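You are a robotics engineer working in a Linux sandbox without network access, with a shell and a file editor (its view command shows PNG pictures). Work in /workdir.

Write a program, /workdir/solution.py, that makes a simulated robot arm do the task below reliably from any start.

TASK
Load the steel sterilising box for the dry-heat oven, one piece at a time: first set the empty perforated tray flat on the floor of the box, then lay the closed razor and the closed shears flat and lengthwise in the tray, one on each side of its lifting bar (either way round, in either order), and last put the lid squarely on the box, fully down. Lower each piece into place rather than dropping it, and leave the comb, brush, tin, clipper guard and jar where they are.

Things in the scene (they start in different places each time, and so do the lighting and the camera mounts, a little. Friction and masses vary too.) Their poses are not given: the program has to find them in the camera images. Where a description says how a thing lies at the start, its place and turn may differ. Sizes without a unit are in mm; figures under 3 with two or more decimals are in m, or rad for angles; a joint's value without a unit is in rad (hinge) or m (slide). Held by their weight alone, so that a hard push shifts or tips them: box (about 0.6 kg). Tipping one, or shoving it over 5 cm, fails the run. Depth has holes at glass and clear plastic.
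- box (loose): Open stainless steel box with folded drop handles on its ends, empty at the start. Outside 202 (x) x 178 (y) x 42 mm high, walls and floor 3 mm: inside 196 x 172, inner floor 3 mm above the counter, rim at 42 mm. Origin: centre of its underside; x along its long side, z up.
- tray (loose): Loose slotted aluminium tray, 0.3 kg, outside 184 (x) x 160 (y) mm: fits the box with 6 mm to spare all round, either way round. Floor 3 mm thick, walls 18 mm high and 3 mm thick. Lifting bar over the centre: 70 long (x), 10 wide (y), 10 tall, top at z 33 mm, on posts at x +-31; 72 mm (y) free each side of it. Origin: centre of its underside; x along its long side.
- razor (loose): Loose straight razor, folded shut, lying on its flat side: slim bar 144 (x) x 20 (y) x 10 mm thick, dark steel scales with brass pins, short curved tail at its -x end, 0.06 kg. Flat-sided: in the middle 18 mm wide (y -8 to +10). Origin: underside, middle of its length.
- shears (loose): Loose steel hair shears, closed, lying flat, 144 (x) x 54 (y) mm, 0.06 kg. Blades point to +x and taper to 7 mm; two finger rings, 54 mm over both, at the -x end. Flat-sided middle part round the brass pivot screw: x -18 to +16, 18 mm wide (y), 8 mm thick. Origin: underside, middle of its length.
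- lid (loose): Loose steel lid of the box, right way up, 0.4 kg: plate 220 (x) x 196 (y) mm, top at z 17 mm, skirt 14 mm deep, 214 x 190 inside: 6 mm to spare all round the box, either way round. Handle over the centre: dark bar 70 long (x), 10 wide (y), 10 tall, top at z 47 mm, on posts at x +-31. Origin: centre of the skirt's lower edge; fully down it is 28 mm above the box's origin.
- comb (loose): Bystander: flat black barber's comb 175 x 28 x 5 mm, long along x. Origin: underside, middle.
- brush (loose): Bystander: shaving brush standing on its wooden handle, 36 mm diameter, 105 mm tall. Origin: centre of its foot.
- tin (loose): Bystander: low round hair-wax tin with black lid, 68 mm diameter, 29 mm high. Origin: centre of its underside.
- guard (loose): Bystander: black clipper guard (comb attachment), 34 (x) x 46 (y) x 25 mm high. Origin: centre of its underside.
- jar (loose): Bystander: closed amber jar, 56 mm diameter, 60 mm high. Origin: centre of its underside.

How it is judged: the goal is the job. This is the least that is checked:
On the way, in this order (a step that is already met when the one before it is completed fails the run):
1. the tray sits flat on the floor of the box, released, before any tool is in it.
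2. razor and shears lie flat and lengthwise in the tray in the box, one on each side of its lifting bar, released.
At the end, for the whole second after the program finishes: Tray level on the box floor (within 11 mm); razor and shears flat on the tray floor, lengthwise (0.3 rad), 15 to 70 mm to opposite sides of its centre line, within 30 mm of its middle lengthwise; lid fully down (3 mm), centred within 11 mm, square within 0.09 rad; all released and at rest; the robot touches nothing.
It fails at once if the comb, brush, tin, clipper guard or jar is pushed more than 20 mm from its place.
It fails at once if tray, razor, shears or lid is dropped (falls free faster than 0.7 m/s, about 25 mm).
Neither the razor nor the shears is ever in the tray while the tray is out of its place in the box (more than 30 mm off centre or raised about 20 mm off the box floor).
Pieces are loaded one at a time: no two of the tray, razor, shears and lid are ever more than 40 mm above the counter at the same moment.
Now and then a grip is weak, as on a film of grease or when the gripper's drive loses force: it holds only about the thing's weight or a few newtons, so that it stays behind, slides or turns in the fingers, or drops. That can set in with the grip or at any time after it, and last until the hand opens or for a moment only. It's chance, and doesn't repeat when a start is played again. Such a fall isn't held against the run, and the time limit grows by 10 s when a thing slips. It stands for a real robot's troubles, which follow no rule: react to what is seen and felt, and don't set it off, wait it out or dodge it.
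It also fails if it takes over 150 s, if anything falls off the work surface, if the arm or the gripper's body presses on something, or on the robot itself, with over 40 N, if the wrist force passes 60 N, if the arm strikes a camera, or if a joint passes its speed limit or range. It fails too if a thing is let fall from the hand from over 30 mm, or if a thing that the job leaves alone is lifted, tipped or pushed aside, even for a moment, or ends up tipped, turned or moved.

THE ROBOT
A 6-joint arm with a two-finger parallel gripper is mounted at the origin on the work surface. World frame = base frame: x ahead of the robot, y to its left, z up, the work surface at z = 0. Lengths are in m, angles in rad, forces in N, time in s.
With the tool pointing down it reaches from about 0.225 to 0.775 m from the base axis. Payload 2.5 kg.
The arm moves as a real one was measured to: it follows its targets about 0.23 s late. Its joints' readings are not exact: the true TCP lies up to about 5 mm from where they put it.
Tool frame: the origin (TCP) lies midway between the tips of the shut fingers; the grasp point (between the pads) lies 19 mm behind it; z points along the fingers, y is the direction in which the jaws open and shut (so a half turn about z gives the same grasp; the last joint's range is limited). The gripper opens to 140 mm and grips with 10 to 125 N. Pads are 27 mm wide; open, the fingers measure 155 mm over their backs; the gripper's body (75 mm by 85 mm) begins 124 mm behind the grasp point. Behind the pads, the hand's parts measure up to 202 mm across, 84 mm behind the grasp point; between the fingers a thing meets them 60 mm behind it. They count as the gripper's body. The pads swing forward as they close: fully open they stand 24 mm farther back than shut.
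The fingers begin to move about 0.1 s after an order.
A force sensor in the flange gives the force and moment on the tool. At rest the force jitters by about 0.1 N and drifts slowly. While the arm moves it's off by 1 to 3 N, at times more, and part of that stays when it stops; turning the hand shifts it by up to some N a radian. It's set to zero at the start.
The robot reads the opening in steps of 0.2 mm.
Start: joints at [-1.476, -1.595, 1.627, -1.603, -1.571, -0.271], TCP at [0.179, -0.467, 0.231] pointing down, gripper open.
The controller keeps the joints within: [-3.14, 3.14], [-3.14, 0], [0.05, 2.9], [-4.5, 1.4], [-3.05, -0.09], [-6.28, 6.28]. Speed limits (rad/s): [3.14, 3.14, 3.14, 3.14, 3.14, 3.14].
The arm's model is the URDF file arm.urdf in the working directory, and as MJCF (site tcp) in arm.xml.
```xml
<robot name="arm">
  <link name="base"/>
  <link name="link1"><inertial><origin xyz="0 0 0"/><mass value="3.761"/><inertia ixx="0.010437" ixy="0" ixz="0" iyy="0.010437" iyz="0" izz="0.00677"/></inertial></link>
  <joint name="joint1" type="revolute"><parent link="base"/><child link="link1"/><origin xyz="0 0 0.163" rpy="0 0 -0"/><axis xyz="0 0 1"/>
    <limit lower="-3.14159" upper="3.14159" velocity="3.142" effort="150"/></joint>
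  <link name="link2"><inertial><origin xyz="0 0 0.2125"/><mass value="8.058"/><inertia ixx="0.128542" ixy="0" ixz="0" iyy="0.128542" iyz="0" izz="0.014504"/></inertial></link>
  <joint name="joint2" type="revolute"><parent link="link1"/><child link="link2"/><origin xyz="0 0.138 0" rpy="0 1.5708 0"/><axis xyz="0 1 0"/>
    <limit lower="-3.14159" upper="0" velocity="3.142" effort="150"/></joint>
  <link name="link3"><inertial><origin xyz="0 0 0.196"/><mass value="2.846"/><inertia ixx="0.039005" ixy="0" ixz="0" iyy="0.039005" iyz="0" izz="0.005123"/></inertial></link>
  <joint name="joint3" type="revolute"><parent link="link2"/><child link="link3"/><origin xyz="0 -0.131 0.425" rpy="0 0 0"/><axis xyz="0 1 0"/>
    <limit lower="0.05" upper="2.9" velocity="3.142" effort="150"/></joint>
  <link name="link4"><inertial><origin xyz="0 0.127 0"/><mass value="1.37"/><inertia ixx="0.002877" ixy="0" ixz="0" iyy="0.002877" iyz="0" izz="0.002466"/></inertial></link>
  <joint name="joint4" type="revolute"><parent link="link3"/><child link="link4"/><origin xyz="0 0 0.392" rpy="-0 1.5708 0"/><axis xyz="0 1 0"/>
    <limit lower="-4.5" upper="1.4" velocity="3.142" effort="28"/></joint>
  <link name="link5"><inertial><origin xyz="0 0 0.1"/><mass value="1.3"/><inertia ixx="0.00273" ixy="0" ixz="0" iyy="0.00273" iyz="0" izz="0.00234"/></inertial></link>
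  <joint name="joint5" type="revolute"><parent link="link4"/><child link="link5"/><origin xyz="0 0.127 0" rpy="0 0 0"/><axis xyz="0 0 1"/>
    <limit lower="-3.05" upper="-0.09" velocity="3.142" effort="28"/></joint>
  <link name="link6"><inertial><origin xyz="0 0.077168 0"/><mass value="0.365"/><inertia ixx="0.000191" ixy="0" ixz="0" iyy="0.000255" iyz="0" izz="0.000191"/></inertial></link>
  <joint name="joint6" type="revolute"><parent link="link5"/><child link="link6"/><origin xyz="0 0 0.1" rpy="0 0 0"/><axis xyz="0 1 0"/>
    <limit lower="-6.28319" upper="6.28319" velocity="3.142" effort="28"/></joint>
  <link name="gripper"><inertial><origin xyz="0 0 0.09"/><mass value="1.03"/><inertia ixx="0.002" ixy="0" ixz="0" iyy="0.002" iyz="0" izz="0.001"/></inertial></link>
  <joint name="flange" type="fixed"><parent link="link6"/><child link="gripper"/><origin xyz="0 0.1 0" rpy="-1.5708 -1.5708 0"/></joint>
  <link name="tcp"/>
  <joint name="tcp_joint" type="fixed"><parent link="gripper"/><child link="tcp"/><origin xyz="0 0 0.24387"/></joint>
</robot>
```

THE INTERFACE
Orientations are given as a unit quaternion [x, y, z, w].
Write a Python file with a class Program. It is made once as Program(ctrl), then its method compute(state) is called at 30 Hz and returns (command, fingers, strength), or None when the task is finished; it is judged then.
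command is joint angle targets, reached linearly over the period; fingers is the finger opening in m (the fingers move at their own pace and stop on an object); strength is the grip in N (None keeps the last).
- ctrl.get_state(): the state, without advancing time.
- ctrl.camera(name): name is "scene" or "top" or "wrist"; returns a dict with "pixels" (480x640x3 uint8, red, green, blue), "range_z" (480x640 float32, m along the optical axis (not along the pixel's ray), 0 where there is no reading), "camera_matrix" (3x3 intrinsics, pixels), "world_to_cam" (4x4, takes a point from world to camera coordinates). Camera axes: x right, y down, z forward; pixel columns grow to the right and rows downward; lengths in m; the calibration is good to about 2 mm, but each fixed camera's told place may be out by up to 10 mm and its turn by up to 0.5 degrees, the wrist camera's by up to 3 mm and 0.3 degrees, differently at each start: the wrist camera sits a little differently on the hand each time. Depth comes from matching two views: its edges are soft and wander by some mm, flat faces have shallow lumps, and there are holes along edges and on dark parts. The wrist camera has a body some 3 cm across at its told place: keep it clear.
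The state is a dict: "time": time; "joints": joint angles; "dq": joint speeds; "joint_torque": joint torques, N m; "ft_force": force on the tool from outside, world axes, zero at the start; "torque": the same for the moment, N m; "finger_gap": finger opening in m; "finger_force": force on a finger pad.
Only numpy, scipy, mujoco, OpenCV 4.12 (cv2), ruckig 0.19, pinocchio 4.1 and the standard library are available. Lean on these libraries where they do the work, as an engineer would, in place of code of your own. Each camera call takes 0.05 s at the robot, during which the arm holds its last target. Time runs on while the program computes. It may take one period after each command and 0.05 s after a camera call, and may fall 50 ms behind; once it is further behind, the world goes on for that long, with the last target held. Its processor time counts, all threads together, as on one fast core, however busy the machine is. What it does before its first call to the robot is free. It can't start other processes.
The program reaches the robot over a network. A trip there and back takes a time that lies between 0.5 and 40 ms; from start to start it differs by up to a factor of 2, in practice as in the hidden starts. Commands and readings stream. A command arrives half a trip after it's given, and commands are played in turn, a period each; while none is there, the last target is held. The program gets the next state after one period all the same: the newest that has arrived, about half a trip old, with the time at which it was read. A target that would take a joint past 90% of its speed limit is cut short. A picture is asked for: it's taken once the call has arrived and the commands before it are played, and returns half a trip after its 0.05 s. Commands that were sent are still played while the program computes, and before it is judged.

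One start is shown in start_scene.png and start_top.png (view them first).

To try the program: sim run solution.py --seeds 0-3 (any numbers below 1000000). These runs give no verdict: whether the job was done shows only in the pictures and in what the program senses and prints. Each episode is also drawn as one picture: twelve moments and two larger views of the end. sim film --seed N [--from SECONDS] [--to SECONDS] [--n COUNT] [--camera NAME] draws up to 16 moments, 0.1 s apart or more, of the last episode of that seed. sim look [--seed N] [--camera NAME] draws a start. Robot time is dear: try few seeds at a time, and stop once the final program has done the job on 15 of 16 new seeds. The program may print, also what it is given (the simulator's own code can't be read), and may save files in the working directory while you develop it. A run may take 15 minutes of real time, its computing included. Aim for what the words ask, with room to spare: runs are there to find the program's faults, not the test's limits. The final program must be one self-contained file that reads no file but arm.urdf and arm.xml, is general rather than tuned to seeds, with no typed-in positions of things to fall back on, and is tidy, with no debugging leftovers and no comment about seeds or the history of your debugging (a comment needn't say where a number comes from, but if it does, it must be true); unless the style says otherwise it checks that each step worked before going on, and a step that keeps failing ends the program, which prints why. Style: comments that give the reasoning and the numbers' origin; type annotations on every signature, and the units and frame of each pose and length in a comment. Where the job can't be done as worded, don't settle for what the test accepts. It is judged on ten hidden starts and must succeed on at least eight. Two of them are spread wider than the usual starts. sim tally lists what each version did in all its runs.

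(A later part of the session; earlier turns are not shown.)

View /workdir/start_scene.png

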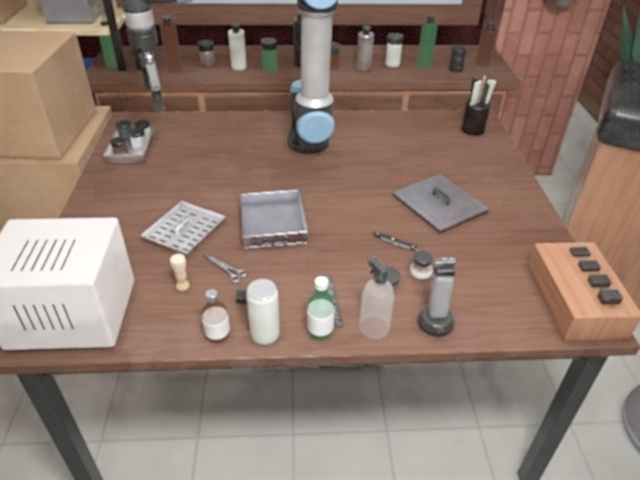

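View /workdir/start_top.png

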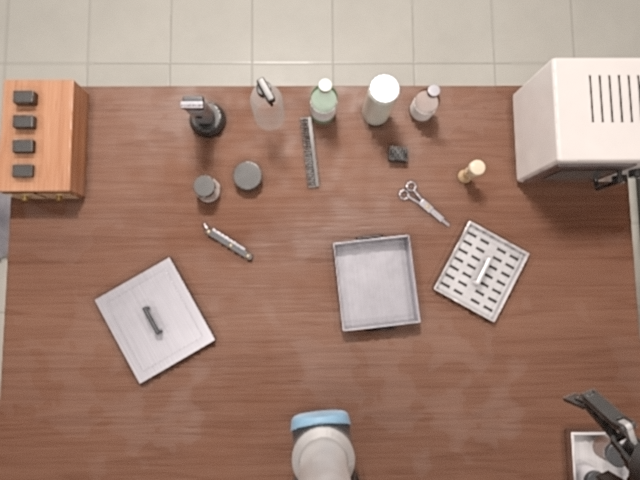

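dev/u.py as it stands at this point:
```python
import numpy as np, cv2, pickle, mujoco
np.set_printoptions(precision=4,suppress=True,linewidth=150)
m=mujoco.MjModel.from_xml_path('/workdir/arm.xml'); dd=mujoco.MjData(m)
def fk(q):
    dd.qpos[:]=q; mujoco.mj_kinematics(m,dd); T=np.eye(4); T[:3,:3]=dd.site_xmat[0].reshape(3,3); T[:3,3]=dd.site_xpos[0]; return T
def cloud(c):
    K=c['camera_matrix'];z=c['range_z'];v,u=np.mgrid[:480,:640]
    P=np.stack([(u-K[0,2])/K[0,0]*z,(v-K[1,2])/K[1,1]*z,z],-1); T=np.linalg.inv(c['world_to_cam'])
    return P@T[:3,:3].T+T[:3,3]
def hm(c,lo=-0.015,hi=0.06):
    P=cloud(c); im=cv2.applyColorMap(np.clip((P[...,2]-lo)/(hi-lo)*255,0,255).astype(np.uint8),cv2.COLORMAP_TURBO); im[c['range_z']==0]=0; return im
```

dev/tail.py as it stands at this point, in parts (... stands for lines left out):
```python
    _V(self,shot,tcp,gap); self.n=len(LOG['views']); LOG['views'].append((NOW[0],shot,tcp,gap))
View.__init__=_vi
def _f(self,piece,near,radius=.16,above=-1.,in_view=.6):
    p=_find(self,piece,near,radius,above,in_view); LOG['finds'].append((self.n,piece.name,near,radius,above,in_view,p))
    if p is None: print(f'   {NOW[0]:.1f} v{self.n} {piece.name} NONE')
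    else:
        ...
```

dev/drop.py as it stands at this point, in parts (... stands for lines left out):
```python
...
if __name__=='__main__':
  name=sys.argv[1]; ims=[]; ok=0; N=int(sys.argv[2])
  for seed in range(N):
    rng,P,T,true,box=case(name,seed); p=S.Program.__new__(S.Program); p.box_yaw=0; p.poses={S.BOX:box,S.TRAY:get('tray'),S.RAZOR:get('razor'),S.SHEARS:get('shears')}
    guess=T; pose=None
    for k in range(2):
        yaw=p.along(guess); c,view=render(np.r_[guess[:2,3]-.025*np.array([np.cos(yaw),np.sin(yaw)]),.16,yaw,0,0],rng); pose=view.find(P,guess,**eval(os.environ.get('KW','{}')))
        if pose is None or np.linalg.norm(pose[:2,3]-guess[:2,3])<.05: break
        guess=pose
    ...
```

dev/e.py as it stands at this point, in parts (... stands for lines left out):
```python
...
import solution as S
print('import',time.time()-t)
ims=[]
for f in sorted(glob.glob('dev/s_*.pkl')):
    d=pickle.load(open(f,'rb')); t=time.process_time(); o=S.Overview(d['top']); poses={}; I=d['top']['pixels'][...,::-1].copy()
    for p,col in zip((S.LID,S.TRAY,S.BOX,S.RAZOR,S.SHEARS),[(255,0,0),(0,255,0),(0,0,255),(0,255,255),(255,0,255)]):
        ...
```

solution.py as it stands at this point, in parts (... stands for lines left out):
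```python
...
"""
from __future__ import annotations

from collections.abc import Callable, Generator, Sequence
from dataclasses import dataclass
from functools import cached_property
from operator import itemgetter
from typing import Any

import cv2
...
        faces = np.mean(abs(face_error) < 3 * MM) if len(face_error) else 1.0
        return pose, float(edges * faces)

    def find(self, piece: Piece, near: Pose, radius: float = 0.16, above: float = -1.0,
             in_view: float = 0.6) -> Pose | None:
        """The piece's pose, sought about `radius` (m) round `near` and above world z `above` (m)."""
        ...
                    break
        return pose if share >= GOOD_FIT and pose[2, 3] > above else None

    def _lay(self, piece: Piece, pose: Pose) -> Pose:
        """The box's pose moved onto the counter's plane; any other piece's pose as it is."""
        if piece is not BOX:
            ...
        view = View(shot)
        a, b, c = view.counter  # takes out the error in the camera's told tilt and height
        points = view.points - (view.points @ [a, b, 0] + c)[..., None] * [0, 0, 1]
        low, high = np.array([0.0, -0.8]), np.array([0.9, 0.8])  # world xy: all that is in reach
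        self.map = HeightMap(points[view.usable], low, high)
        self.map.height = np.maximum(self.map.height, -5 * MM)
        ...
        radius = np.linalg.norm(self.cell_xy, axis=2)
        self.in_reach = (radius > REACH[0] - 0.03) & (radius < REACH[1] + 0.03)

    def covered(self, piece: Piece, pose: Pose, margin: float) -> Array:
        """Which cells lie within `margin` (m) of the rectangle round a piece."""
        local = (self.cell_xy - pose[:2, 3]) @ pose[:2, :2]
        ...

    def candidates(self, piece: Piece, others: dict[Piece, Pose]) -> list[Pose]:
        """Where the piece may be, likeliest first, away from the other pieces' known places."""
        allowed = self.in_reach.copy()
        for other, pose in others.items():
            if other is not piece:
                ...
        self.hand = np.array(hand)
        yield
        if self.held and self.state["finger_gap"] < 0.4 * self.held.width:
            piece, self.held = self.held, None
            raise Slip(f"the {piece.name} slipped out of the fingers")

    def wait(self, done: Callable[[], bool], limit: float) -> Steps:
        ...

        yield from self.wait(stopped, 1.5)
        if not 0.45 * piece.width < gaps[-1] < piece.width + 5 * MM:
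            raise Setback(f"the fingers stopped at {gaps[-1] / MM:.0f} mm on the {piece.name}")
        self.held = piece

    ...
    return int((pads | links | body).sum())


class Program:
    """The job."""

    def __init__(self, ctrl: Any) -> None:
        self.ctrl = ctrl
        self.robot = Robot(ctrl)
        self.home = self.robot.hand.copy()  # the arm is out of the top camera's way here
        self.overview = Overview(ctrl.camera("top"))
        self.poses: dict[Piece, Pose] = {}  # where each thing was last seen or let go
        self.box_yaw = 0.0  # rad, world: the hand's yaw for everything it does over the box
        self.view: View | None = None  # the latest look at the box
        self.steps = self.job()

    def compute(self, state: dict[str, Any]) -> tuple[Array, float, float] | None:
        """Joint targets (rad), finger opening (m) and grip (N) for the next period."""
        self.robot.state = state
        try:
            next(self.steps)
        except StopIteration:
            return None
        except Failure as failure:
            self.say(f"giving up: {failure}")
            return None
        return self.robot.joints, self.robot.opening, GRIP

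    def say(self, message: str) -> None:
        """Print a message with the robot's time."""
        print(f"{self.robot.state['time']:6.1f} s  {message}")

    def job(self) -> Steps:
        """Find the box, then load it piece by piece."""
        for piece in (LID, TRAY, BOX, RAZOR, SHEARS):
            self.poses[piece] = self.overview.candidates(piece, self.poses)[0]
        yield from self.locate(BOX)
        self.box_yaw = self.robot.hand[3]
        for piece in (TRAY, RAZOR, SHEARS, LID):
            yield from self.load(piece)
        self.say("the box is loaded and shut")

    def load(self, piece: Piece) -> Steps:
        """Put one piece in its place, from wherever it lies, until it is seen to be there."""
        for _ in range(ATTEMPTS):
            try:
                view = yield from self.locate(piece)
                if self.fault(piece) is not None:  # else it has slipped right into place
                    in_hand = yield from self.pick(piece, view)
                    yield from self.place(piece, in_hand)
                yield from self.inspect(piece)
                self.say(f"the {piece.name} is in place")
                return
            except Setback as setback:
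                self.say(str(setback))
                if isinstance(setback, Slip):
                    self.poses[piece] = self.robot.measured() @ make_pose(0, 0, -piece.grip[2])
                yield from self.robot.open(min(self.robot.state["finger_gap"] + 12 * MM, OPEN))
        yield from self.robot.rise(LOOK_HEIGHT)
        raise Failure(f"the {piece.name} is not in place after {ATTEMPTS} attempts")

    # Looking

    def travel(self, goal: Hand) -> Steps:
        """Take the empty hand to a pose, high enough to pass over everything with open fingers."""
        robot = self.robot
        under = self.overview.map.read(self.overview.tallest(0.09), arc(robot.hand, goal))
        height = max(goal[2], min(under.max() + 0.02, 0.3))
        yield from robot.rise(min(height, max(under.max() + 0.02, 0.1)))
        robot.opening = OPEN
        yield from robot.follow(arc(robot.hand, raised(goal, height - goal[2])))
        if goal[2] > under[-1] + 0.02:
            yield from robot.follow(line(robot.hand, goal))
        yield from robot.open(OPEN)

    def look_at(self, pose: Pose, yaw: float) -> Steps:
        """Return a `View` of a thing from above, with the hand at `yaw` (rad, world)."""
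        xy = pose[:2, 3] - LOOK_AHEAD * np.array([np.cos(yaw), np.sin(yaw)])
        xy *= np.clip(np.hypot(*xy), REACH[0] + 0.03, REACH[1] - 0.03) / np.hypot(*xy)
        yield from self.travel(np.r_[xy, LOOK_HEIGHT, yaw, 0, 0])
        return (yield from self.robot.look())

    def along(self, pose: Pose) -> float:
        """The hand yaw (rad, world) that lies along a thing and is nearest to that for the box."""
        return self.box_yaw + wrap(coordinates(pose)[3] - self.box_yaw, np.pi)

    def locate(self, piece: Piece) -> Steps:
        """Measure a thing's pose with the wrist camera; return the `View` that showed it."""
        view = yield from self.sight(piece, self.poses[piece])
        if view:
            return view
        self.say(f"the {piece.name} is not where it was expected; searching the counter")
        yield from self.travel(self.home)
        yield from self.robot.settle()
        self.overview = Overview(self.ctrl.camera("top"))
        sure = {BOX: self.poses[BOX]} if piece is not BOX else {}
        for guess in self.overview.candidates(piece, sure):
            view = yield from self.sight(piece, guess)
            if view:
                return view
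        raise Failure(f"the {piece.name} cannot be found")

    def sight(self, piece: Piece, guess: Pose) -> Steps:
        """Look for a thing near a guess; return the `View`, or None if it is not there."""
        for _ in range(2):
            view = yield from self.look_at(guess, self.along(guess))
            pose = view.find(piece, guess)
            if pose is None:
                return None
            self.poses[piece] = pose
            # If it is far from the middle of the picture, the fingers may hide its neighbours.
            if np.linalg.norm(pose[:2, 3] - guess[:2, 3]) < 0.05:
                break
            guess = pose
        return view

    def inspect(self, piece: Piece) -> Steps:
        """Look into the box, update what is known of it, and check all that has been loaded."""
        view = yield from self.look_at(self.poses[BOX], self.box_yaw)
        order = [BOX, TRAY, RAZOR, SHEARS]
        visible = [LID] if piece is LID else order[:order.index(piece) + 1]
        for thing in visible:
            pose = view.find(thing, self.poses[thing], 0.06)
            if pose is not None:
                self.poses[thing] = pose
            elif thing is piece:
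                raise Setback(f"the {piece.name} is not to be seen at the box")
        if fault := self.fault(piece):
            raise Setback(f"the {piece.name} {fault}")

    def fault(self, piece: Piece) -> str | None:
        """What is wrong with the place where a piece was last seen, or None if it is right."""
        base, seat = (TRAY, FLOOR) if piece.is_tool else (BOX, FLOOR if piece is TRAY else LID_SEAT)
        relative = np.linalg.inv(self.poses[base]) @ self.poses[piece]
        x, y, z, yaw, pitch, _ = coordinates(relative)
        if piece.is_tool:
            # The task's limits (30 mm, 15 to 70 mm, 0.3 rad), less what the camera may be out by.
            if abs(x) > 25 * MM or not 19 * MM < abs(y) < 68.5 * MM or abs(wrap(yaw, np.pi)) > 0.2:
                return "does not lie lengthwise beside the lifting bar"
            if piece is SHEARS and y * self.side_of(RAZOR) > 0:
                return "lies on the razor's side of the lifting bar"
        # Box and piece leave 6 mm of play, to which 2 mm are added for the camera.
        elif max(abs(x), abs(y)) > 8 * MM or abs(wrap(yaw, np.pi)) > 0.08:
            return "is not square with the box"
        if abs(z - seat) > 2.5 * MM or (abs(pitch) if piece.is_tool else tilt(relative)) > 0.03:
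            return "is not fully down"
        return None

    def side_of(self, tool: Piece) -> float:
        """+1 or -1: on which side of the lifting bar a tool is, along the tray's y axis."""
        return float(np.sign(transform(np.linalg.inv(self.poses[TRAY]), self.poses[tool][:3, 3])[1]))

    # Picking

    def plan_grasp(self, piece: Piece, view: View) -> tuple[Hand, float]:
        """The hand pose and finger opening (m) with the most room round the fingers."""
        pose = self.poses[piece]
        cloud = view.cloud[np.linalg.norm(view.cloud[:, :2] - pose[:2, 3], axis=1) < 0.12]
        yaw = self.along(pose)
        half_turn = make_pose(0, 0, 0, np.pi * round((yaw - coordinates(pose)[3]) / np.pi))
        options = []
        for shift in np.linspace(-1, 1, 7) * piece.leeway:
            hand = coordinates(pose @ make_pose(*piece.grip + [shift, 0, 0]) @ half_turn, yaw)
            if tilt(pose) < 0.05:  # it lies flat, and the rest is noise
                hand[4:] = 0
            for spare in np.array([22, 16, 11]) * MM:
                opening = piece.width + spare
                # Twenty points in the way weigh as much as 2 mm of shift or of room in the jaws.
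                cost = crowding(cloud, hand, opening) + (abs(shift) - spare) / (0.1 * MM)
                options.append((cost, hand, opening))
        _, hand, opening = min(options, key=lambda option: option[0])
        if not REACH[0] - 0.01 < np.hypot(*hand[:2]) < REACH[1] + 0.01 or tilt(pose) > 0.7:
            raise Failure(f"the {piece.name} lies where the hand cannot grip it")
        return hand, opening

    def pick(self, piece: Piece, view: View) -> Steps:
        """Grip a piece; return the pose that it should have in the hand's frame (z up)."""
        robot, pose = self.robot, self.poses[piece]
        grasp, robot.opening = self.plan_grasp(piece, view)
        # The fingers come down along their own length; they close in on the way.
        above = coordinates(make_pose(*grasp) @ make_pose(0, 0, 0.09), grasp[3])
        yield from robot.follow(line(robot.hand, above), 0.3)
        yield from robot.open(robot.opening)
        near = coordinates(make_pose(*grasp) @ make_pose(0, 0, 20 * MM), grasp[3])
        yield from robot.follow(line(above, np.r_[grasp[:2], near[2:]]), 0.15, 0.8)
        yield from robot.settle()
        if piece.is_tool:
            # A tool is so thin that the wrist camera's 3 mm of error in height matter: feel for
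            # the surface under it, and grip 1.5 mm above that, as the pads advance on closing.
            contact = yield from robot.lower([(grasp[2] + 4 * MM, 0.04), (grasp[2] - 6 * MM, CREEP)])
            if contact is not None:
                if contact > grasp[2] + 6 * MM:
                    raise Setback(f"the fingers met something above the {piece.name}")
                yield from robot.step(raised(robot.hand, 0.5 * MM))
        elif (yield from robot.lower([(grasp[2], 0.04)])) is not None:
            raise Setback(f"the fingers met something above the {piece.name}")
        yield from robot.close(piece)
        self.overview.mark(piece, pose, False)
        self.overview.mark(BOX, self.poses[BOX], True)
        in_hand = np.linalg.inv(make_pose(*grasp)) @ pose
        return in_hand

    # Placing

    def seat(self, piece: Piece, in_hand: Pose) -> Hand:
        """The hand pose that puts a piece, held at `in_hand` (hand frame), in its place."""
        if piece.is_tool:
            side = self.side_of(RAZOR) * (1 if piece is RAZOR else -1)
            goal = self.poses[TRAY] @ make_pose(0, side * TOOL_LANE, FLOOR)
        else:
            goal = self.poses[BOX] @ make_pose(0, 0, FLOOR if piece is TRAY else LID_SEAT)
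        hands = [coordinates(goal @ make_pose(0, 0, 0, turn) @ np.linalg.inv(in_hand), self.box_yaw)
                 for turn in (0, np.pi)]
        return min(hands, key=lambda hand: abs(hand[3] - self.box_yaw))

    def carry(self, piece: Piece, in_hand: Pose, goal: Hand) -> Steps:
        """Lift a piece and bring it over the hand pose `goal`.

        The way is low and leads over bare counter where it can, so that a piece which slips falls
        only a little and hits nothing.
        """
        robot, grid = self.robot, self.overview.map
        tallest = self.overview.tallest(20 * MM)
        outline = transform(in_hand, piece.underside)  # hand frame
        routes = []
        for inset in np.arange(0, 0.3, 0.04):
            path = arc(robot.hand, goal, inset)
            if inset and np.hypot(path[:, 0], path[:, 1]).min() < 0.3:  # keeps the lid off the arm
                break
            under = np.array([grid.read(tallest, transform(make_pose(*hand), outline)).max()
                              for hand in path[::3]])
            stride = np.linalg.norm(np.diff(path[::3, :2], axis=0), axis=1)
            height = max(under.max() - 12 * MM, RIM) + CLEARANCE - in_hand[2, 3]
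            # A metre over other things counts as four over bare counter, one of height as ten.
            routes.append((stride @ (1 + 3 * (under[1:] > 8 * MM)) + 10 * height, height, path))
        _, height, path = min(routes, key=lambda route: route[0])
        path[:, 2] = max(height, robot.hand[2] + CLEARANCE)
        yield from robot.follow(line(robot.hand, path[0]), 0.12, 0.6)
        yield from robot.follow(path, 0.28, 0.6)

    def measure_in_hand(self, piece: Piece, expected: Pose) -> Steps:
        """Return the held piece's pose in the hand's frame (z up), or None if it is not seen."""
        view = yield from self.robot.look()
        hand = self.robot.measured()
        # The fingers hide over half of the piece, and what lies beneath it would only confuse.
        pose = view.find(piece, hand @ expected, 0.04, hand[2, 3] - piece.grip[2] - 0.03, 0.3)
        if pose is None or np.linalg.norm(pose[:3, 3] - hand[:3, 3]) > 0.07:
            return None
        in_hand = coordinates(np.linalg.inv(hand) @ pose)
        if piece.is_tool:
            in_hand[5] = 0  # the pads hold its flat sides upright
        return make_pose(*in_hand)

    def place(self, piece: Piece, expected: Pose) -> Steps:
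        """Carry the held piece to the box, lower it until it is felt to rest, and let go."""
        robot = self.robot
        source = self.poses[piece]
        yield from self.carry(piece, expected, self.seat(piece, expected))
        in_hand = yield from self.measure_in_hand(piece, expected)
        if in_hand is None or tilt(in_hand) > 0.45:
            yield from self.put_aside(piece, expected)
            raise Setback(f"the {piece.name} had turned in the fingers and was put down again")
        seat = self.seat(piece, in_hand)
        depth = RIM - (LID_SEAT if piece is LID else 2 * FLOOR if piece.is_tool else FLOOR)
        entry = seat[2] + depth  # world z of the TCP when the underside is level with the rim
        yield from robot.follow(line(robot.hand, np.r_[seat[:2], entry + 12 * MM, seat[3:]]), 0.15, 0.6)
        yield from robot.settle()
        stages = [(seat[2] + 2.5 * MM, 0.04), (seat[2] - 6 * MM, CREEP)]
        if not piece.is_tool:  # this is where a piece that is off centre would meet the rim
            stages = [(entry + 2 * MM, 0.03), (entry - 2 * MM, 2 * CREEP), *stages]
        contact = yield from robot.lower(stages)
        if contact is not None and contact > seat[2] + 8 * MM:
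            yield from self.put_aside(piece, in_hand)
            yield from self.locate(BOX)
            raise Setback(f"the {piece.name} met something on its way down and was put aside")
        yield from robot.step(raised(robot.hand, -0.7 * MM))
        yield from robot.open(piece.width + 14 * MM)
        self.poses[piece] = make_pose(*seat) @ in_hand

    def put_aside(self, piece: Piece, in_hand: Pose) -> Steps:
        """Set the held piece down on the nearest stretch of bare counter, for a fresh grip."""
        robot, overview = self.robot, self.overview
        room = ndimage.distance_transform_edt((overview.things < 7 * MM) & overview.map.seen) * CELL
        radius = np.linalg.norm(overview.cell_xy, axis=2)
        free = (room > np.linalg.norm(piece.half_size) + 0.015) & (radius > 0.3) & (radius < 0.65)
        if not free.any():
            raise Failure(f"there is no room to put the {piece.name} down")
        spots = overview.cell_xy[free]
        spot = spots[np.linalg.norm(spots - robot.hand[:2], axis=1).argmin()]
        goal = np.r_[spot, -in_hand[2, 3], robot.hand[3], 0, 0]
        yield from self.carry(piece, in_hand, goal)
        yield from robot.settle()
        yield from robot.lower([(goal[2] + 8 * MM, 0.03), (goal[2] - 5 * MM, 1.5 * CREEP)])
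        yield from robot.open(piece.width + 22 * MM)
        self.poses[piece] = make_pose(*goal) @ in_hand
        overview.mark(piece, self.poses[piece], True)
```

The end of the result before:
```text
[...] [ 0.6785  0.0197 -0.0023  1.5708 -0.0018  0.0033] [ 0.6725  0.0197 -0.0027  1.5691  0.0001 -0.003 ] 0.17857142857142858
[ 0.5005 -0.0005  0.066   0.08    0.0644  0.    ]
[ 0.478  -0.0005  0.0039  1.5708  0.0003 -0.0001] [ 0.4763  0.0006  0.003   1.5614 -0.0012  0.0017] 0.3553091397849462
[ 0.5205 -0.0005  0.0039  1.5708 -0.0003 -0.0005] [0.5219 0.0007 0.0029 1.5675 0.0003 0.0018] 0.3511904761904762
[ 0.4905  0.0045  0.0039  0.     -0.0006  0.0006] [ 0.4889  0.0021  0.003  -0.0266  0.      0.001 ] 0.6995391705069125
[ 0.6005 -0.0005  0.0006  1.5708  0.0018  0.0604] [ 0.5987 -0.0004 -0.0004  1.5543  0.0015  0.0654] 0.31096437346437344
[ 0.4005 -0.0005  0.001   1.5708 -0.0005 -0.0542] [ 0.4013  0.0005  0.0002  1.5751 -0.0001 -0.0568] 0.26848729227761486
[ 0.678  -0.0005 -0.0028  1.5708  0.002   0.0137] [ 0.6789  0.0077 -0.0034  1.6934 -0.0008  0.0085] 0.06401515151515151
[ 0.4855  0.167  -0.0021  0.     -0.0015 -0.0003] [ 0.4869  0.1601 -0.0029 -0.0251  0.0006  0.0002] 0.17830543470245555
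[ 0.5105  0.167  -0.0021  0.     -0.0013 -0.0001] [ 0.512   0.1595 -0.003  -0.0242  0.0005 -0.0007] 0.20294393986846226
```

```bash
cd /workdir; python - <<'E'
s=open('solution.py').read()
def rep(a,b):
    global s
    assert s.count(a)==1,a
    s=s.replace(a,b)
def between(a,b,new):
    global s
    i=s.index(a); j=s.index(b,i) if b else len(s); s=s[:i]+new+s[j:]
between("    def find(self","    def _lay",'''    def find(self, piece: Piece, expected: Sequence[Pose], radius: float = 0.16,
             above: float = -1.0, in_view: float = 0.6) -> Pose | None:
        """The piece's pose, or None: one of those `expected`, refined, or else the best within
        about `radius` (m) of the first. Only what is above world z `above` (m) is considered."""
        best, best_share = None, GOOD_FIT
        for guess in self._guesses(piece, expected, radius, above):
            pose, share = self.fit(piece, self._lay_box(guess) if piece is BOX else guess, in_view)
            if share > best_share and pose[2, 3] > above:
                best, best_share = pose, share
            if best_share >= SURE_FIT:
                break
        return best

    def _guesses(self, piece: Piece, expected: Sequence[Pose], radius: float,
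                 above: float) -> Iterator[Pose]:
        """Poses to start a fit from; the costly search is made only if the expected ones fail."""
        yield from expected
        middle, extent = expected[0][:2, 3], radius + piece.half_size[0]
        grid = HeightMap(self.cloud, middle - extent, middle + extent)
        grid.height = np.maximum(grid.height, above)
        # The walls of box and tray match a slim tool fairly well, so it takes many more guesses.
        for guess in grid.search(piece, *((60, 15 * MM) if piece.is_tool else (8, 8 * MM))):
            yield guess if piece is BOX else grid.rest(piece, guess)

''')
between("    def _lay(self","        (a, b, c)",'''    def _lay_box(self, pose: Pose) -> Pose:
        """The box's pose moved onto the counter's plane."""
''')
rep("from operator import itemgetter\n","")
rep("Callable, Generator, Sequence","Callable, Generator, Iterator, Sequence")
between("        low, high = np.array([0.0, -0.8])","    def covered",'''        # Nothing on the counter is taller than the 0.21 m oven: what is higher is the arm.
        usable = view.usable & ~ndimage.binary_dilation(points[..., 2] > 0.235, iterations=5)
        low, high = np.array([0.0, -0.8]), np.array([0.9, 0.8])  # world xy: all that is in reach
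        self.map = HeightMap(points[usable], low, high)
        self.map.height = np.maximum(self.map.height, -5 * MM)

        # The tools are hardly thicker than this camera's depth noise, but they are grey on
        # reddish wood. Greyness, relative to the wood nearby to allow for glare, is therefore
        # added to the height, a full grey counting as 6 mm.
        colour = shot["pixels"].astype(np.float32)
        redness = (colour[..., 0] - colour[..., 1]) / (colour.sum(2) + 30)
        wood = cv2.morphologyEx(cv2.blur(redness, (5, 5)), cv2.MORPH_CLOSE, np.ones((17, 17)))
        grey = np.clip(1 - redness / np.maximum(wood, 0.02), 0, 1) * (wood > 0.02)
        points[..., 2] = 0.5 * cv2.blur(points[..., 2], (3, 3)) + 6 * MM * grey
        self.tool_map = HeightMap(points[usable], low, high)

        self.cell_xy = low + CELL * np.moveaxis(np.indices(self.map.height.shape), 0, 2)  # world
        self.cell_radius = np.linalg.norm(self.cell_xy, axis=2)
        # Heights (m) of the things in the way, kept up to date as pieces are moved. Flat things
        # such as the comb are entered as 10 mm high; the arm's own shoulder is left out.
        flat = np.float32(10 * MM) * (self.tool_map.height > 4.5 * MM)
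        self.things = cv2.medianBlur(np.maximum(self.map.height, flat), 5)
        self.things[(self.things < 7 * MM) | (self.cell_radius < 0.21)] = 0

''')
rep("allowed = self.in_reach.copy()","allowed = (self.cell_radius > REACH[0] - 0.03) & (self.cell_radius < REACH[1] + 0.03)")
rep('''raise Slip(f"the {piece.name} slipped out of the fingers")''','''raise Slip("slipped out of the fingers")''')
rep('''            piece, self.held = self.held, None
''','''            self.held = None
''')
rep('''{gaps[-1] / MM:.0f} mm on the {piece.name}")''','''an opening of {gaps[-1] / MM:.0f} mm")''')
between("class Program:",None,'''class Program:
    """The job."""

    def __init__(self, ctrl: Any) -> None:
        self.ctrl = ctrl
        self.robot = Robot(ctrl)
        self.home = self.robot.hand.copy()  # the arm is out of the top camera's way here
        self.overview = Overview(ctrl.camera("top"))
        self.poses: dict[Piece, Pose] = {}  # where each thing was last seen or let go
        self.loaded: list[Piece] = []
        self.box_yaw = 0.0  # rad, world: the hand's yaw for everything it does over the box
        self.steps = self.job()

    def compute(self, state: dict[str, Any]) -> tuple[Array, float, float] | None:
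        """Joint targets (rad), finger opening (m) and grip (N) for the next period."""
        self.robot.state = state
        try:
            next(self.steps)
        except StopIteration:
            return None
        except Failure as failure:
            self.say(f"giving up: {failure}")
            return None
        return self.robot.joints, self.robot.opening, GRIP

    def say(self, message: str) -> None:
        """Print a message with the robot's time."""
        print(f"{self.robot.state['time']:6.1f} s  {message}")

    def job(self) -> Steps:
        """Find the box, then keep loading the first piece that is not in its place."""
        for piece in (LID, TRAY, BOX, RAZOR, SHEARS):
            self.poses[piece] = self.overview.candidates(piece, self.poses)[0]
        yield from self.locate(BOX)
        self.box_yaw = self.robot.hand[3]
        attempts = dict.fromkeys((TRAY, RAZOR, SHEARS, LID), 0)  # in the order of loading
        while pending := [piece for piece in attempts if piece not in self.loaded]:
            piece = pending[0]
            if attempts[piece] == ATTEMPTS:
                yield from self.robot.rise(LOOK_HEIGHT)
                raise Failure(f"{piece.name} not in place after {ATTEMPTS} attempts")
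            attempts[piece] += 1
            try:
                yield from self.load(piece)
                self.say(f"{piece.name}: in place")
            except Setback as setback:
                self.say(f"{piece.name}: {setback}")
                if isinstance(setback, Slip):
                    self.poses[piece] = self.robot.measured() @ make_pose(0, 0, -piece.grip[2])
                yield from self.robot.open(min(self.robot.state["finger_gap"] + 12 * MM, OPEN))
        self.say("the box is loaded and shut")

    def load(self, piece: Piece) -> Steps:
        """One attempt to put a piece in its place from wherever it lies."""
        view = yield from self.locate(piece)
        if self.fault(piece) is not None:  # else it has slipped right into place
            offset = self.relative(piece, BOX)[:3, 3]
            if not piece.is_tool and np.hypot(*offset[:2]) < 0.25 and offset[2] > 7 * MM:
                # It has fallen onto the box, which it may have shifted and now hides.
                in_hand = yield from self.pick(piece, view)
                yield from self.put_aside(piece, in_hand)
                view = yield from self.locate(piece)
            in_hand = yield from self.pick(piece, view)
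            yield from self.place(piece, in_hand)
        yield from self.inspect(piece)

    # Where things belong

    def relative(self, piece: Piece, base: Piece) -> Pose:
        """A piece's last known pose in the frame of `base`."""
        return np.linalg.inv(self.poses[base]) @ self.poses[piece]

    def lane(self, tool: Piece) -> float:
        """+1 or -1: the side of the lifting bar, along the tray's y axis, that a tool belongs on.

        That is the one the other tool leaves free, or failing that the nearer one.
        """
        other = SHEARS if tool is RAZOR else RAZOR
        if other in self.loaded:
            return -np.copysign(1.0, self.relative(other, TRAY)[1, 3])
        return np.copysign(1.0, self.relative(tool, TRAY)[1, 3])

    def destination(self, piece: Piece) -> Pose:
        """Where a piece belongs, up to a half turn."""
        if piece.is_tool:
            return self.poses[TRAY] @ make_pose(0, self.lane(piece) * TOOL_LANE, FLOOR)
        return self.poses[BOX] @ make_pose(0, 0, FLOOR if piece is TRAY else LID_SEAT)

    def fault(self, piece: Piece) -> str | None:
        """What is wrong with a piece's last known pose, or None if it is in its place."""
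        error = np.linalg.inv(self.destination(piece)) @ self.poses[piece]
        x, y, z, yaw, pitch, _ = coordinates(error)
        if piece.is_tool:
            # The task's limits (30 mm, 15 to 70 mm, 0.3 rad), less what the camera may be out by.
            from_bar = TOOL_LANE + y * self.lane(piece)
            if abs(x) > 25 * MM or not 19 * MM < from_bar < 68.5 * MM or abs(wrap(yaw, np.pi)) > 0.2:
                return "not lengthwise on its side of the lifting bar"
        # Box and piece leave 6 mm of play, to which 2 mm are added for the camera.
        elif max(abs(x), abs(y)) > 8 * MM or abs(wrap(yaw, np.pi)) > 0.08:
            return "not square with the box"
        if abs(z) > 2.5 * MM or (abs(pitch) if piece.is_tool else tilt(error)) > 0.03:
            return "not fully down"
        return None

    # Looking

    def travel(self, goal: Hand) -> Steps:
        """Take the empty hand to a pose, or above it, clearing everything with open fingers."""
        robot = self.robot
        safe = self.overview.map.read(self.overview.tallest(0.09), arc(robot.hand, goal)) + 0.02
        yield from robot.rise(max(safe.max(), 0.1))  # 0.1 m: clear of a lid that lies on the box
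        robot.opening = OPEN
        yield from robot.follow(arc(robot.hand, raised(goal, max(safe.max() - goal[2], 0))))
        if safe[-1] < goal[2] < safe.max():
            yield from robot.follow(line(robot.hand, goal))
        yield from robot.open(OPEN)

    def look_at(self, pose: Pose, yaw: float) -> Steps:
        """Return a `View` of a thing from above, with the hand at `yaw` (rad, world)."""
        xy = pose[:2, 3] - LOOK_AHEAD * np.array([np.cos(yaw), np.sin(yaw)])
        xy *= np.clip(np.hypot(*xy), REACH[0] + 0.02, REACH[1] - 0.02) / np.hypot(*xy)
        yield from self.travel(np.r_[xy, LOOK_HEIGHT, yaw, 0, 0])
        return (yield from self.robot.look())

    def along(self, pose: Pose) -> float:
        """The hand yaw (rad, world) that lies along a thing and is nearest to that for the box."""
        return self.box_yaw + wrap(coordinates(pose)[3] - self.box_yaw, np.pi)

    def locate(self, piece: Piece) -> Steps:
        """Measure a thing's pose with the wrist camera; return the `View` that showed it."""
        if view := (yield from self.sight(piece, self.poses[piece])):
            return view
        self.say(f"{piece.name}: not where it was expected, searching the counter")
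        yield from self.travel(self.home)
        yield from self.robot.settle()
        self.overview = Overview(self.ctrl.camera("top"))
        larger = {thing: self.poses[thing] for thing in (BOX, TRAY, LID) if piece.is_tool}
        for guess in self.overview.candidates(piece, larger):
            if view := (yield from self.sight(piece, guess)):
                return view
        raise Failure(f"{piece.name} not found")

    def sight(self, piece: Piece, guess: Pose) -> Steps:
        """Look for a thing near a guess; return the `View`, or None if it is not there."""
        for _ in range(2):
            view = yield from self.look_at(guess, self.along(guess))
            # A tray that has fallen into the box is too well hidden by the walls for the search.
            pose = view.find(piece, [guess, self.destination(TRAY)] if piece is TRAY else [guess])
            if pose is None:
                return None
            self.poses[piece] = pose
            # If it is far from the middle of the picture, the fingers may hide its neighbours.
            if np.linalg.norm(pose[:2, 3] - guess[:2, 3]) < 0.05:
                break
            guess = pose
        return view

    def inspect(self, piece: Piece) -> Steps:
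        """Look at the box, measure it afresh, and check the new piece and the tool before it."""
        view = yield from self.look_at(self.poses[BOX], self.box_yaw)
        for thing in [LID] if piece is LID else [BOX, *self.loaded, piece]:
            pose = view.find(thing, [self.poses[thing]], 0.06)
            if pose is not None:
                self.poses[thing] = pose
            fault = "not to be seen at the box" if pose is None else thing is not BOX and self.fault(thing)
            if fault and thing is piece:
                raise Setback(fault)
            if fault and thing.is_tool:
                self.say(f"{thing.name}: now {fault}")
                self.loaded.remove(thing)
        self.loaded.append(piece)

    # Picking

    def plan_grasp(self, piece: Piece, view: View) -> tuple[Hand, float]:
        """The hand pose and finger opening (m) with the most room round the fingers."""
        pose = self.poses[piece]
        cloud = view.cloud[np.linalg.norm(view.cloud[:, :2] - pose[:2, 3], axis=1) < 0.12]
        yaw = self.along(pose)
        half_turn = make_pose(0, 0, 0, np.pi * round((yaw - coordinates(pose)[3]) / np.pi))
        options = []
        for shift in np.linspace(-1, 1, 7) * piece.leeway:
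            hand = coordinates(pose @ make_pose(*piece.grip + [shift, 0, 0]) @ half_turn, yaw)
            if tilt(pose) < 0.05:  # it lies flat, and the rest is noise
                hand[4:] = 0
            for spare in np.array([22, 16, 11]) * MM:
                opening = piece.width + spare
                # Ten points in the way weigh as much as 1 mm of shift or of room in the jaws.
                cost = crowding(cloud, hand, opening) + 10 * (abs(shift) - spare) / MM
                options.append((cost, hand, opening))
        _, hand, opening = min(options, key=lambda option: option[0])
        if not REACH[0] - 0.01 < np.hypot(*hand[:2]) < REACH[1] + 0.01 or tilt(pose) > 0.7:
            raise Failure(f"{piece.name} out of reach, or leaning too steeply to be gripped")
        return hand, opening

    def pick(self, piece: Piece, view: View) -> Steps:
        """Grip a piece; return the pose that it should have in the hand's frame (z up)."""
        robot, pose = self.robot, self.poses[piece]
        grasp, robot.opening = self.plan_grasp(piece, view)
        # The fingers close in above the tallest bystander (105 mm), and then go straight down.
        yield from robot.follow(line(robot.hand, raised(grasp, 0.12)), 0.3)
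        yield from robot.open(robot.opening)
        yield from robot.follow(line(robot.hand, raised(grasp, 20 * MM)), 0.2, 0.8)
        yield from robot.settle()
        if piece.is_tool:
            # A tool is so thin that the wrist camera's 3 mm of error in height matter: feel for
            # the surface under it, and grip 1.5 mm above that, as the pads advance on closing.
            contact = yield from robot.lower([(grasp[2] + 4 * MM, 0.04), (grasp[2] - 6 * MM, CREEP)])
            if contact is not None:
                if contact > grasp[2] + 6 * MM:
                    raise Setback("the fingers met something above it")
                yield from robot.step(raised(robot.hand, 0.5 * MM))
        elif (yield from robot.lower([(grasp[2], 0.04)])) is not None:
            raise Setback("the fingers met something above it")
        yield from robot.close(piece)
        self.overview.mark(piece, pose, False)
        self.overview.mark(BOX, self.poses[BOX], True)  # in case the piece lay in it or on it
        return np.linalg.inv(make_pose(*grasp)) @ pose

    # Placing

    def seat(self, piece: Piece, in_hand: Pose) -> Hand:
        """The hand pose that puts a piece, held at `in_hand` (hand frame), in its place."""
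        hands = [coordinates(self.destination(piece) @ make_pose(0, 0, 0, turn)
                             @ np.linalg.inv(in_hand), self.box_yaw) for turn in (0, np.pi)]
        return min(hands, key=lambda hand: abs(hand[3] - self.box_yaw))

    def carry(self, piece: Piece, in_hand: Pose, goal: Hand, lengthwise: bool = False) -> Steps:
        """Lift a piece and bring it over the hand pose `goal`, if possible `lengthwise`.

        The way is low and leads over bare counter where it can, so that a piece which slips falls
        only a little and hits nothing. A tool that comes in over the end of the box is over its
        lane all the time, and cannot fall across the lifting bar or close along a wall.
        """
        robot = self.robot
        tallest = self.overview.tallest(20 * MM)
        outline = transform(in_hand, piece.underside)  # hand frame

        def beneath(path: Array) -> Array:
            """Height (m) of the tallest thing under the piece at each of these hand poses."""
            return np.array([self.overview.map.read(tallest, transform(make_pose(*hand), outline)).max()
                             for hand in path])

        inmost = REACH[0] + piece.half_size[1] * 2 / 3  # m: keeps the wide pieces off the shoulder
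        routes = []
        # 0.19 m is half the box and half a tool, and a little more.
        for run_in in (0, -0.19, -0.15, 0.19) if lengthwise else (0,):
            gate = goal + run_in * np.array([np.cos(goal[3]), np.sin(goal[3]), 0, 0, 0, 0])
            last = beneath(np.linspace(gate, goal, 8)).max()
            for inset in np.arange(0, 0.3, 0.04):
                path = arc(robot.hand, gate, inset)
                radius = np.hypot(path[:, 0], path[:, 1])
                if (inset or run_in) and (radius.min() < inmost or radius.max() > REACH[1]):
                    break
                under = beneath(path[::4])
                # A tall thing is rarely near, and half the clearance has to do for it.
                height = max(RIM, max(under.max(), last) - CLEARANCE / 4) + CLEARANCE - in_hand[2, 3]
                # A metre over other things counts as six over bare counter, one of height as ten.
                stride = np.linalg.norm(np.diff(path[::4, :2], axis=0), axis=1)
                cost = stride @ (1 + 5 * (under[1:] > 0)) + abs(run_in) + 10 * height
                routes.append((cost, max(height, robot.hand[2] + CLEARANCE), path))
        _, height, path = min(routes, key=lambda route: route[0])
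        path[:, 2] = height
        yield from robot.follow(line(robot.hand, path[0]), 0.12, 0.6)
        yield from robot.follow(path, 0.28, 0.6)
        if np.linalg.norm(goal[:2] - robot.hand[:2]) > MM:
            yield from robot.follow(line(robot.hand, raised(goal, height - goal[2])), 0.28, 0.6)

    def measure_in_hand(self, piece: Piece, expected: Pose) -> Steps:
        """Return the held piece's pose in the hand's frame (z up), or None if it is not seen."""
        view = yield from self.robot.look()
        hand = self.robot.measured()
        # The fingers hide over half of the piece, and what lies beneath it would only confuse.
        pose = view.find(piece, [hand @ expected], 0.04, hand[2, 3] - piece.grip[2] - 0.03, 0.3)
        if pose is None or np.linalg.norm(pose[:2, 3] - hand[:2, 3]) > 0.04:
            return None
        in_hand = coordinates(np.linalg.inv(hand) @ pose)
        if piece.is_tool:
            in_hand[5] = 0  # the pads hold its flat sides upright
        return make_pose(*in_hand)

    def place(self, piece: Piece, expected: Pose) -> Steps:
        """Carry the held piece to the box, lower it until it is felt to rest, and let go."""
        robot = self.robot
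        yield from self.carry(piece, expected, self.seat(piece, expected), piece.is_tool)
        in_hand = yield from self.measure_in_hand(piece, expected)
        if in_hand is None or tilt(in_hand) > 0.45:
            yield from self.put_aside(piece, expected)
            raise Setback("turned in the fingers, and was put down for a fresh grip")
        seat = self.seat(piece, in_hand)
        # World z of the TCP when the piece's underside is level with the rim.
        entry = seat[2] + self.poses[BOX][2, 3] + RIM - self.destination(piece)[2, 3]
        yield from robot.follow(line(robot.hand, raised(seat, entry + 12 * MM - seat[2])), 0.15, 0.6)
        yield from robot.settle()
        # Slowly wherever contact may come: at the seat, and for the close-fitting pieces at the rim.
        stages = [] if piece.is_tool else [(entry + 2 * MM, 0.03), (entry - 2 * MM, 2 * CREEP)]
        contact = yield from robot.lower([*stages, (seat[2] + 2.5 * MM, 0.04), (seat[2] - 6 * MM, CREEP)])
        self.poses[piece] = make_pose(*seat) @ in_hand
        if contact is not None and contact > seat[2] + 4 * MM:
            # Either it has slid down the pads and is home early, or something is in its way.
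            slid = yield from self.measure_in_hand(piece, in_hand @ make_pose(0, 0, seat[2] - contact))
            if slid is not None:
                in_hand = slid
                self.poses[piece] = make_pose(*raised(robot.hand, contact - robot.hand[2])) @ slid
            if slid is None or self.fault(piece):
                yield from self.put_aside(piece, in_hand)
                raise Setback("met something on its way down, and was put aside")
        yield from robot.step(raised(robot.hand, -0.7 * MM))  # takes back most of the backing off
        yield from robot.open(piece.width + 14 * MM)

    def put_aside(self, piece: Piece, in_hand: Pose) -> Steps:
        """Set the held piece down on the nearest bare counter, and measure the box afresh."""
        robot, overview = self.robot, self.overview
        room = ndimage.distance_transform_edt((overview.things == 0) & overview.map.seen) * CELL
        free = ((room > np.linalg.norm(piece.half_size) + 0.015)
                & (overview.cell_radius > 0.3) & (overview.cell_radius < 0.65))
        if not free.any():
            raise Failure(f"no room to put the {piece.name} down")
        spots = overview.cell_xy[free]
        spot = spots[np.linalg.norm(spots - robot.hand[:2], axis=1).argmin()]
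        goal = np.r_[spot, self.poses[BOX][2, 3] - in_hand[2, 3], robot.hand[3], 0, 0]
        yield from self.carry(piece, in_hand, goal)
        yield from robot.settle()
        yield from robot.lower([(goal[2] + 6 * MM, 0.03), (goal[2] - 8 * MM, 1.5 * CREEP)])
        yield from robot.open(piece.width + 22 * MM)
        self.poses[piece] = make_pose(*goal) @ in_hand
        overview.mark(piece, self.poses[piece], True)
        yield from self.locate(BOX)
''')
rep('''                # A tall thing is rarely near, and half the clearance has to do for it.
                height = max(RIM, max(under.max(), last) - CLEARANCE / 4) + CLEARANCE - in_hand[2, 3]
''','''                height = max(RIM, under.max(), last) + CLEARANCE - in_hand[2, 3]
''')
open('solution.py','w').write(s)
s=open('dev/tail.py').read()
rep("LOG['finds'].append((self.n,piece.name,near","near=near[0]; LOG['finds'].append((self.n,piece.name,near")
open('dev/tail.py','w').write(s)
s=open('dev/drop.py').read()
rep("view.find(P,guess,","view.find(P,[guess,p.destination(S.TRAY)] if P is S.TRAY else [guess],"); rep("p.box_yaw=0;","p.box_yaw=0; p.loaded=[S.RAZOR] if name=='shears' else [];")
open('dev/drop.py','w').write(s)
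E
cd dev; cat > h.py <<'E'
import sys,os,time,glob; sys.path.insert(0,'/workdir'); os.chdir('/workdir')
from u import *
import solution as S
ims=[]
for f in sorted(glob.glob('dev/s_*.pkl'))[:12]:
    d=pickle.load(open(f,'rb'))
    class C:
        def get_state(s): return d['st']
        def camera(s,n): return d[n]
    p=S.Program(C()); o=p.overview
    for q in (S.LID,S.TRAY,S.BOX,S.RAZOR,S.SHEARS): p.poses[q]=o.candidates(q,p.poses)[0]
    p.box_yaw=p.along(p.poses[S.BOX]); I=cv2.applyColorMap(np.clip(o.things/.12*255+40*(o.things>0),0,255).astype('u1'),cv2.COLORMAP_TURBO); out=[]
    for q,col in zip((S.TRAY,S.RAZOR,S.SHEARS,S.LID),[(0,255,0),(0,255,255),(255,0,255),(255,255,255)]):
        T=p.poses[q]; h=np.r_[T[:2,3],q.grip[2],p.along(T),0,0]; p.robot.hand=h; ih=np.linalg.inv(S.make_pose(*h))@T; o.mark(q,T,False); paths=[]
        def fol(path,*a): paths.append(path); p.robot.hand=path[-1]; return iter(())
        p.robot.follow=fol; t=time.process_time(); list(p.carry(q,ih,p.seat(q,ih),q.is_tool)); t=time.process_time()-t
        cv2.polylines(I,[o.map.cells(np.vstack(paths))[:,::-1].astype('i4').copy()],False,col,2); out.append((round(paths[-1][-1,2]-q.grip[2],3).item(),round(t,2))); p.poses[q]=p.destination(q); p.loaded.append(q)
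    print(f,out); ims.append(I[::-1,::-1])
cv2.imwrite('dev/m.png',np.vstack([np.hstack(ims[i:i+3]) for i in range(0,12,3)]))
E
export OMP_NUM_THREADS=1; python drop.py tray 60 & python h.py; wait
```

View /workdir/dev/m.png

```text
55 true [  88  -97   38 3121  -11 -481] boxmove 0 sh@true 0.88 NOTFOUND
tray 59 of 60
dev/s_3179ce.pkl [(0.07, 0.04), (0.07, 0.08), (0.07, 0.08), (0.07, 0.03)]
dev/s_3cb89b.pkl [(0.07, 0.06), (0.07, 0.13), (0.07, 0.14), (0.07, 0.05)]
dev/s_4f7d40.pkl [(0.07, 0.03), (0.07, 0.11), (0.07, 0.09), (0.07, 0.03)]
dev/s_5919ff.pkl [(0.07, 0.05), (0.07, 0.15), (0.07, 0.13), (0.07, 0.04)]
dev/s_706af0.pkl [(0.07, 0.04), (0.07, 0.11), (0.07, 0.1), (0.07, 0.03)]
dev/s_710a44.pkl [(0.07, 0.03), (0.07, 0.1), (0.07, 0.08), (0.07, 0.04)]
dev/s_baf946.pkl [(0.07, 0.04), (0.083, 0.16), (0.07, 0.12), (0.07, 0.03)]
dev/s_bcbeaf.pkl [(0.07, 0.05), (0.07, 0.13), (0.07, 0.14), (0.07, 0.05)]
dev/s_bef24a.pkl [(0.07, 0.04), (0.07, 0.13), (0.07, 0.08), (0.07, 0.03)]
dev/s_bf8c84.pkl [(0.07, 0.05), (0.07, 0.1), (0.07, 0.09), (0.088, 0.04)]
dev/s_cc5155.pkl [(0.07, 0.05), (0.07, 0.12), (0.07, 0.14), (0.07, 0.04)]
dev/s_d88815.pkl [(0.07, 0.04), (0.07, 0.09), (0.07, 0.09), (0.07, 0.03)]
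```

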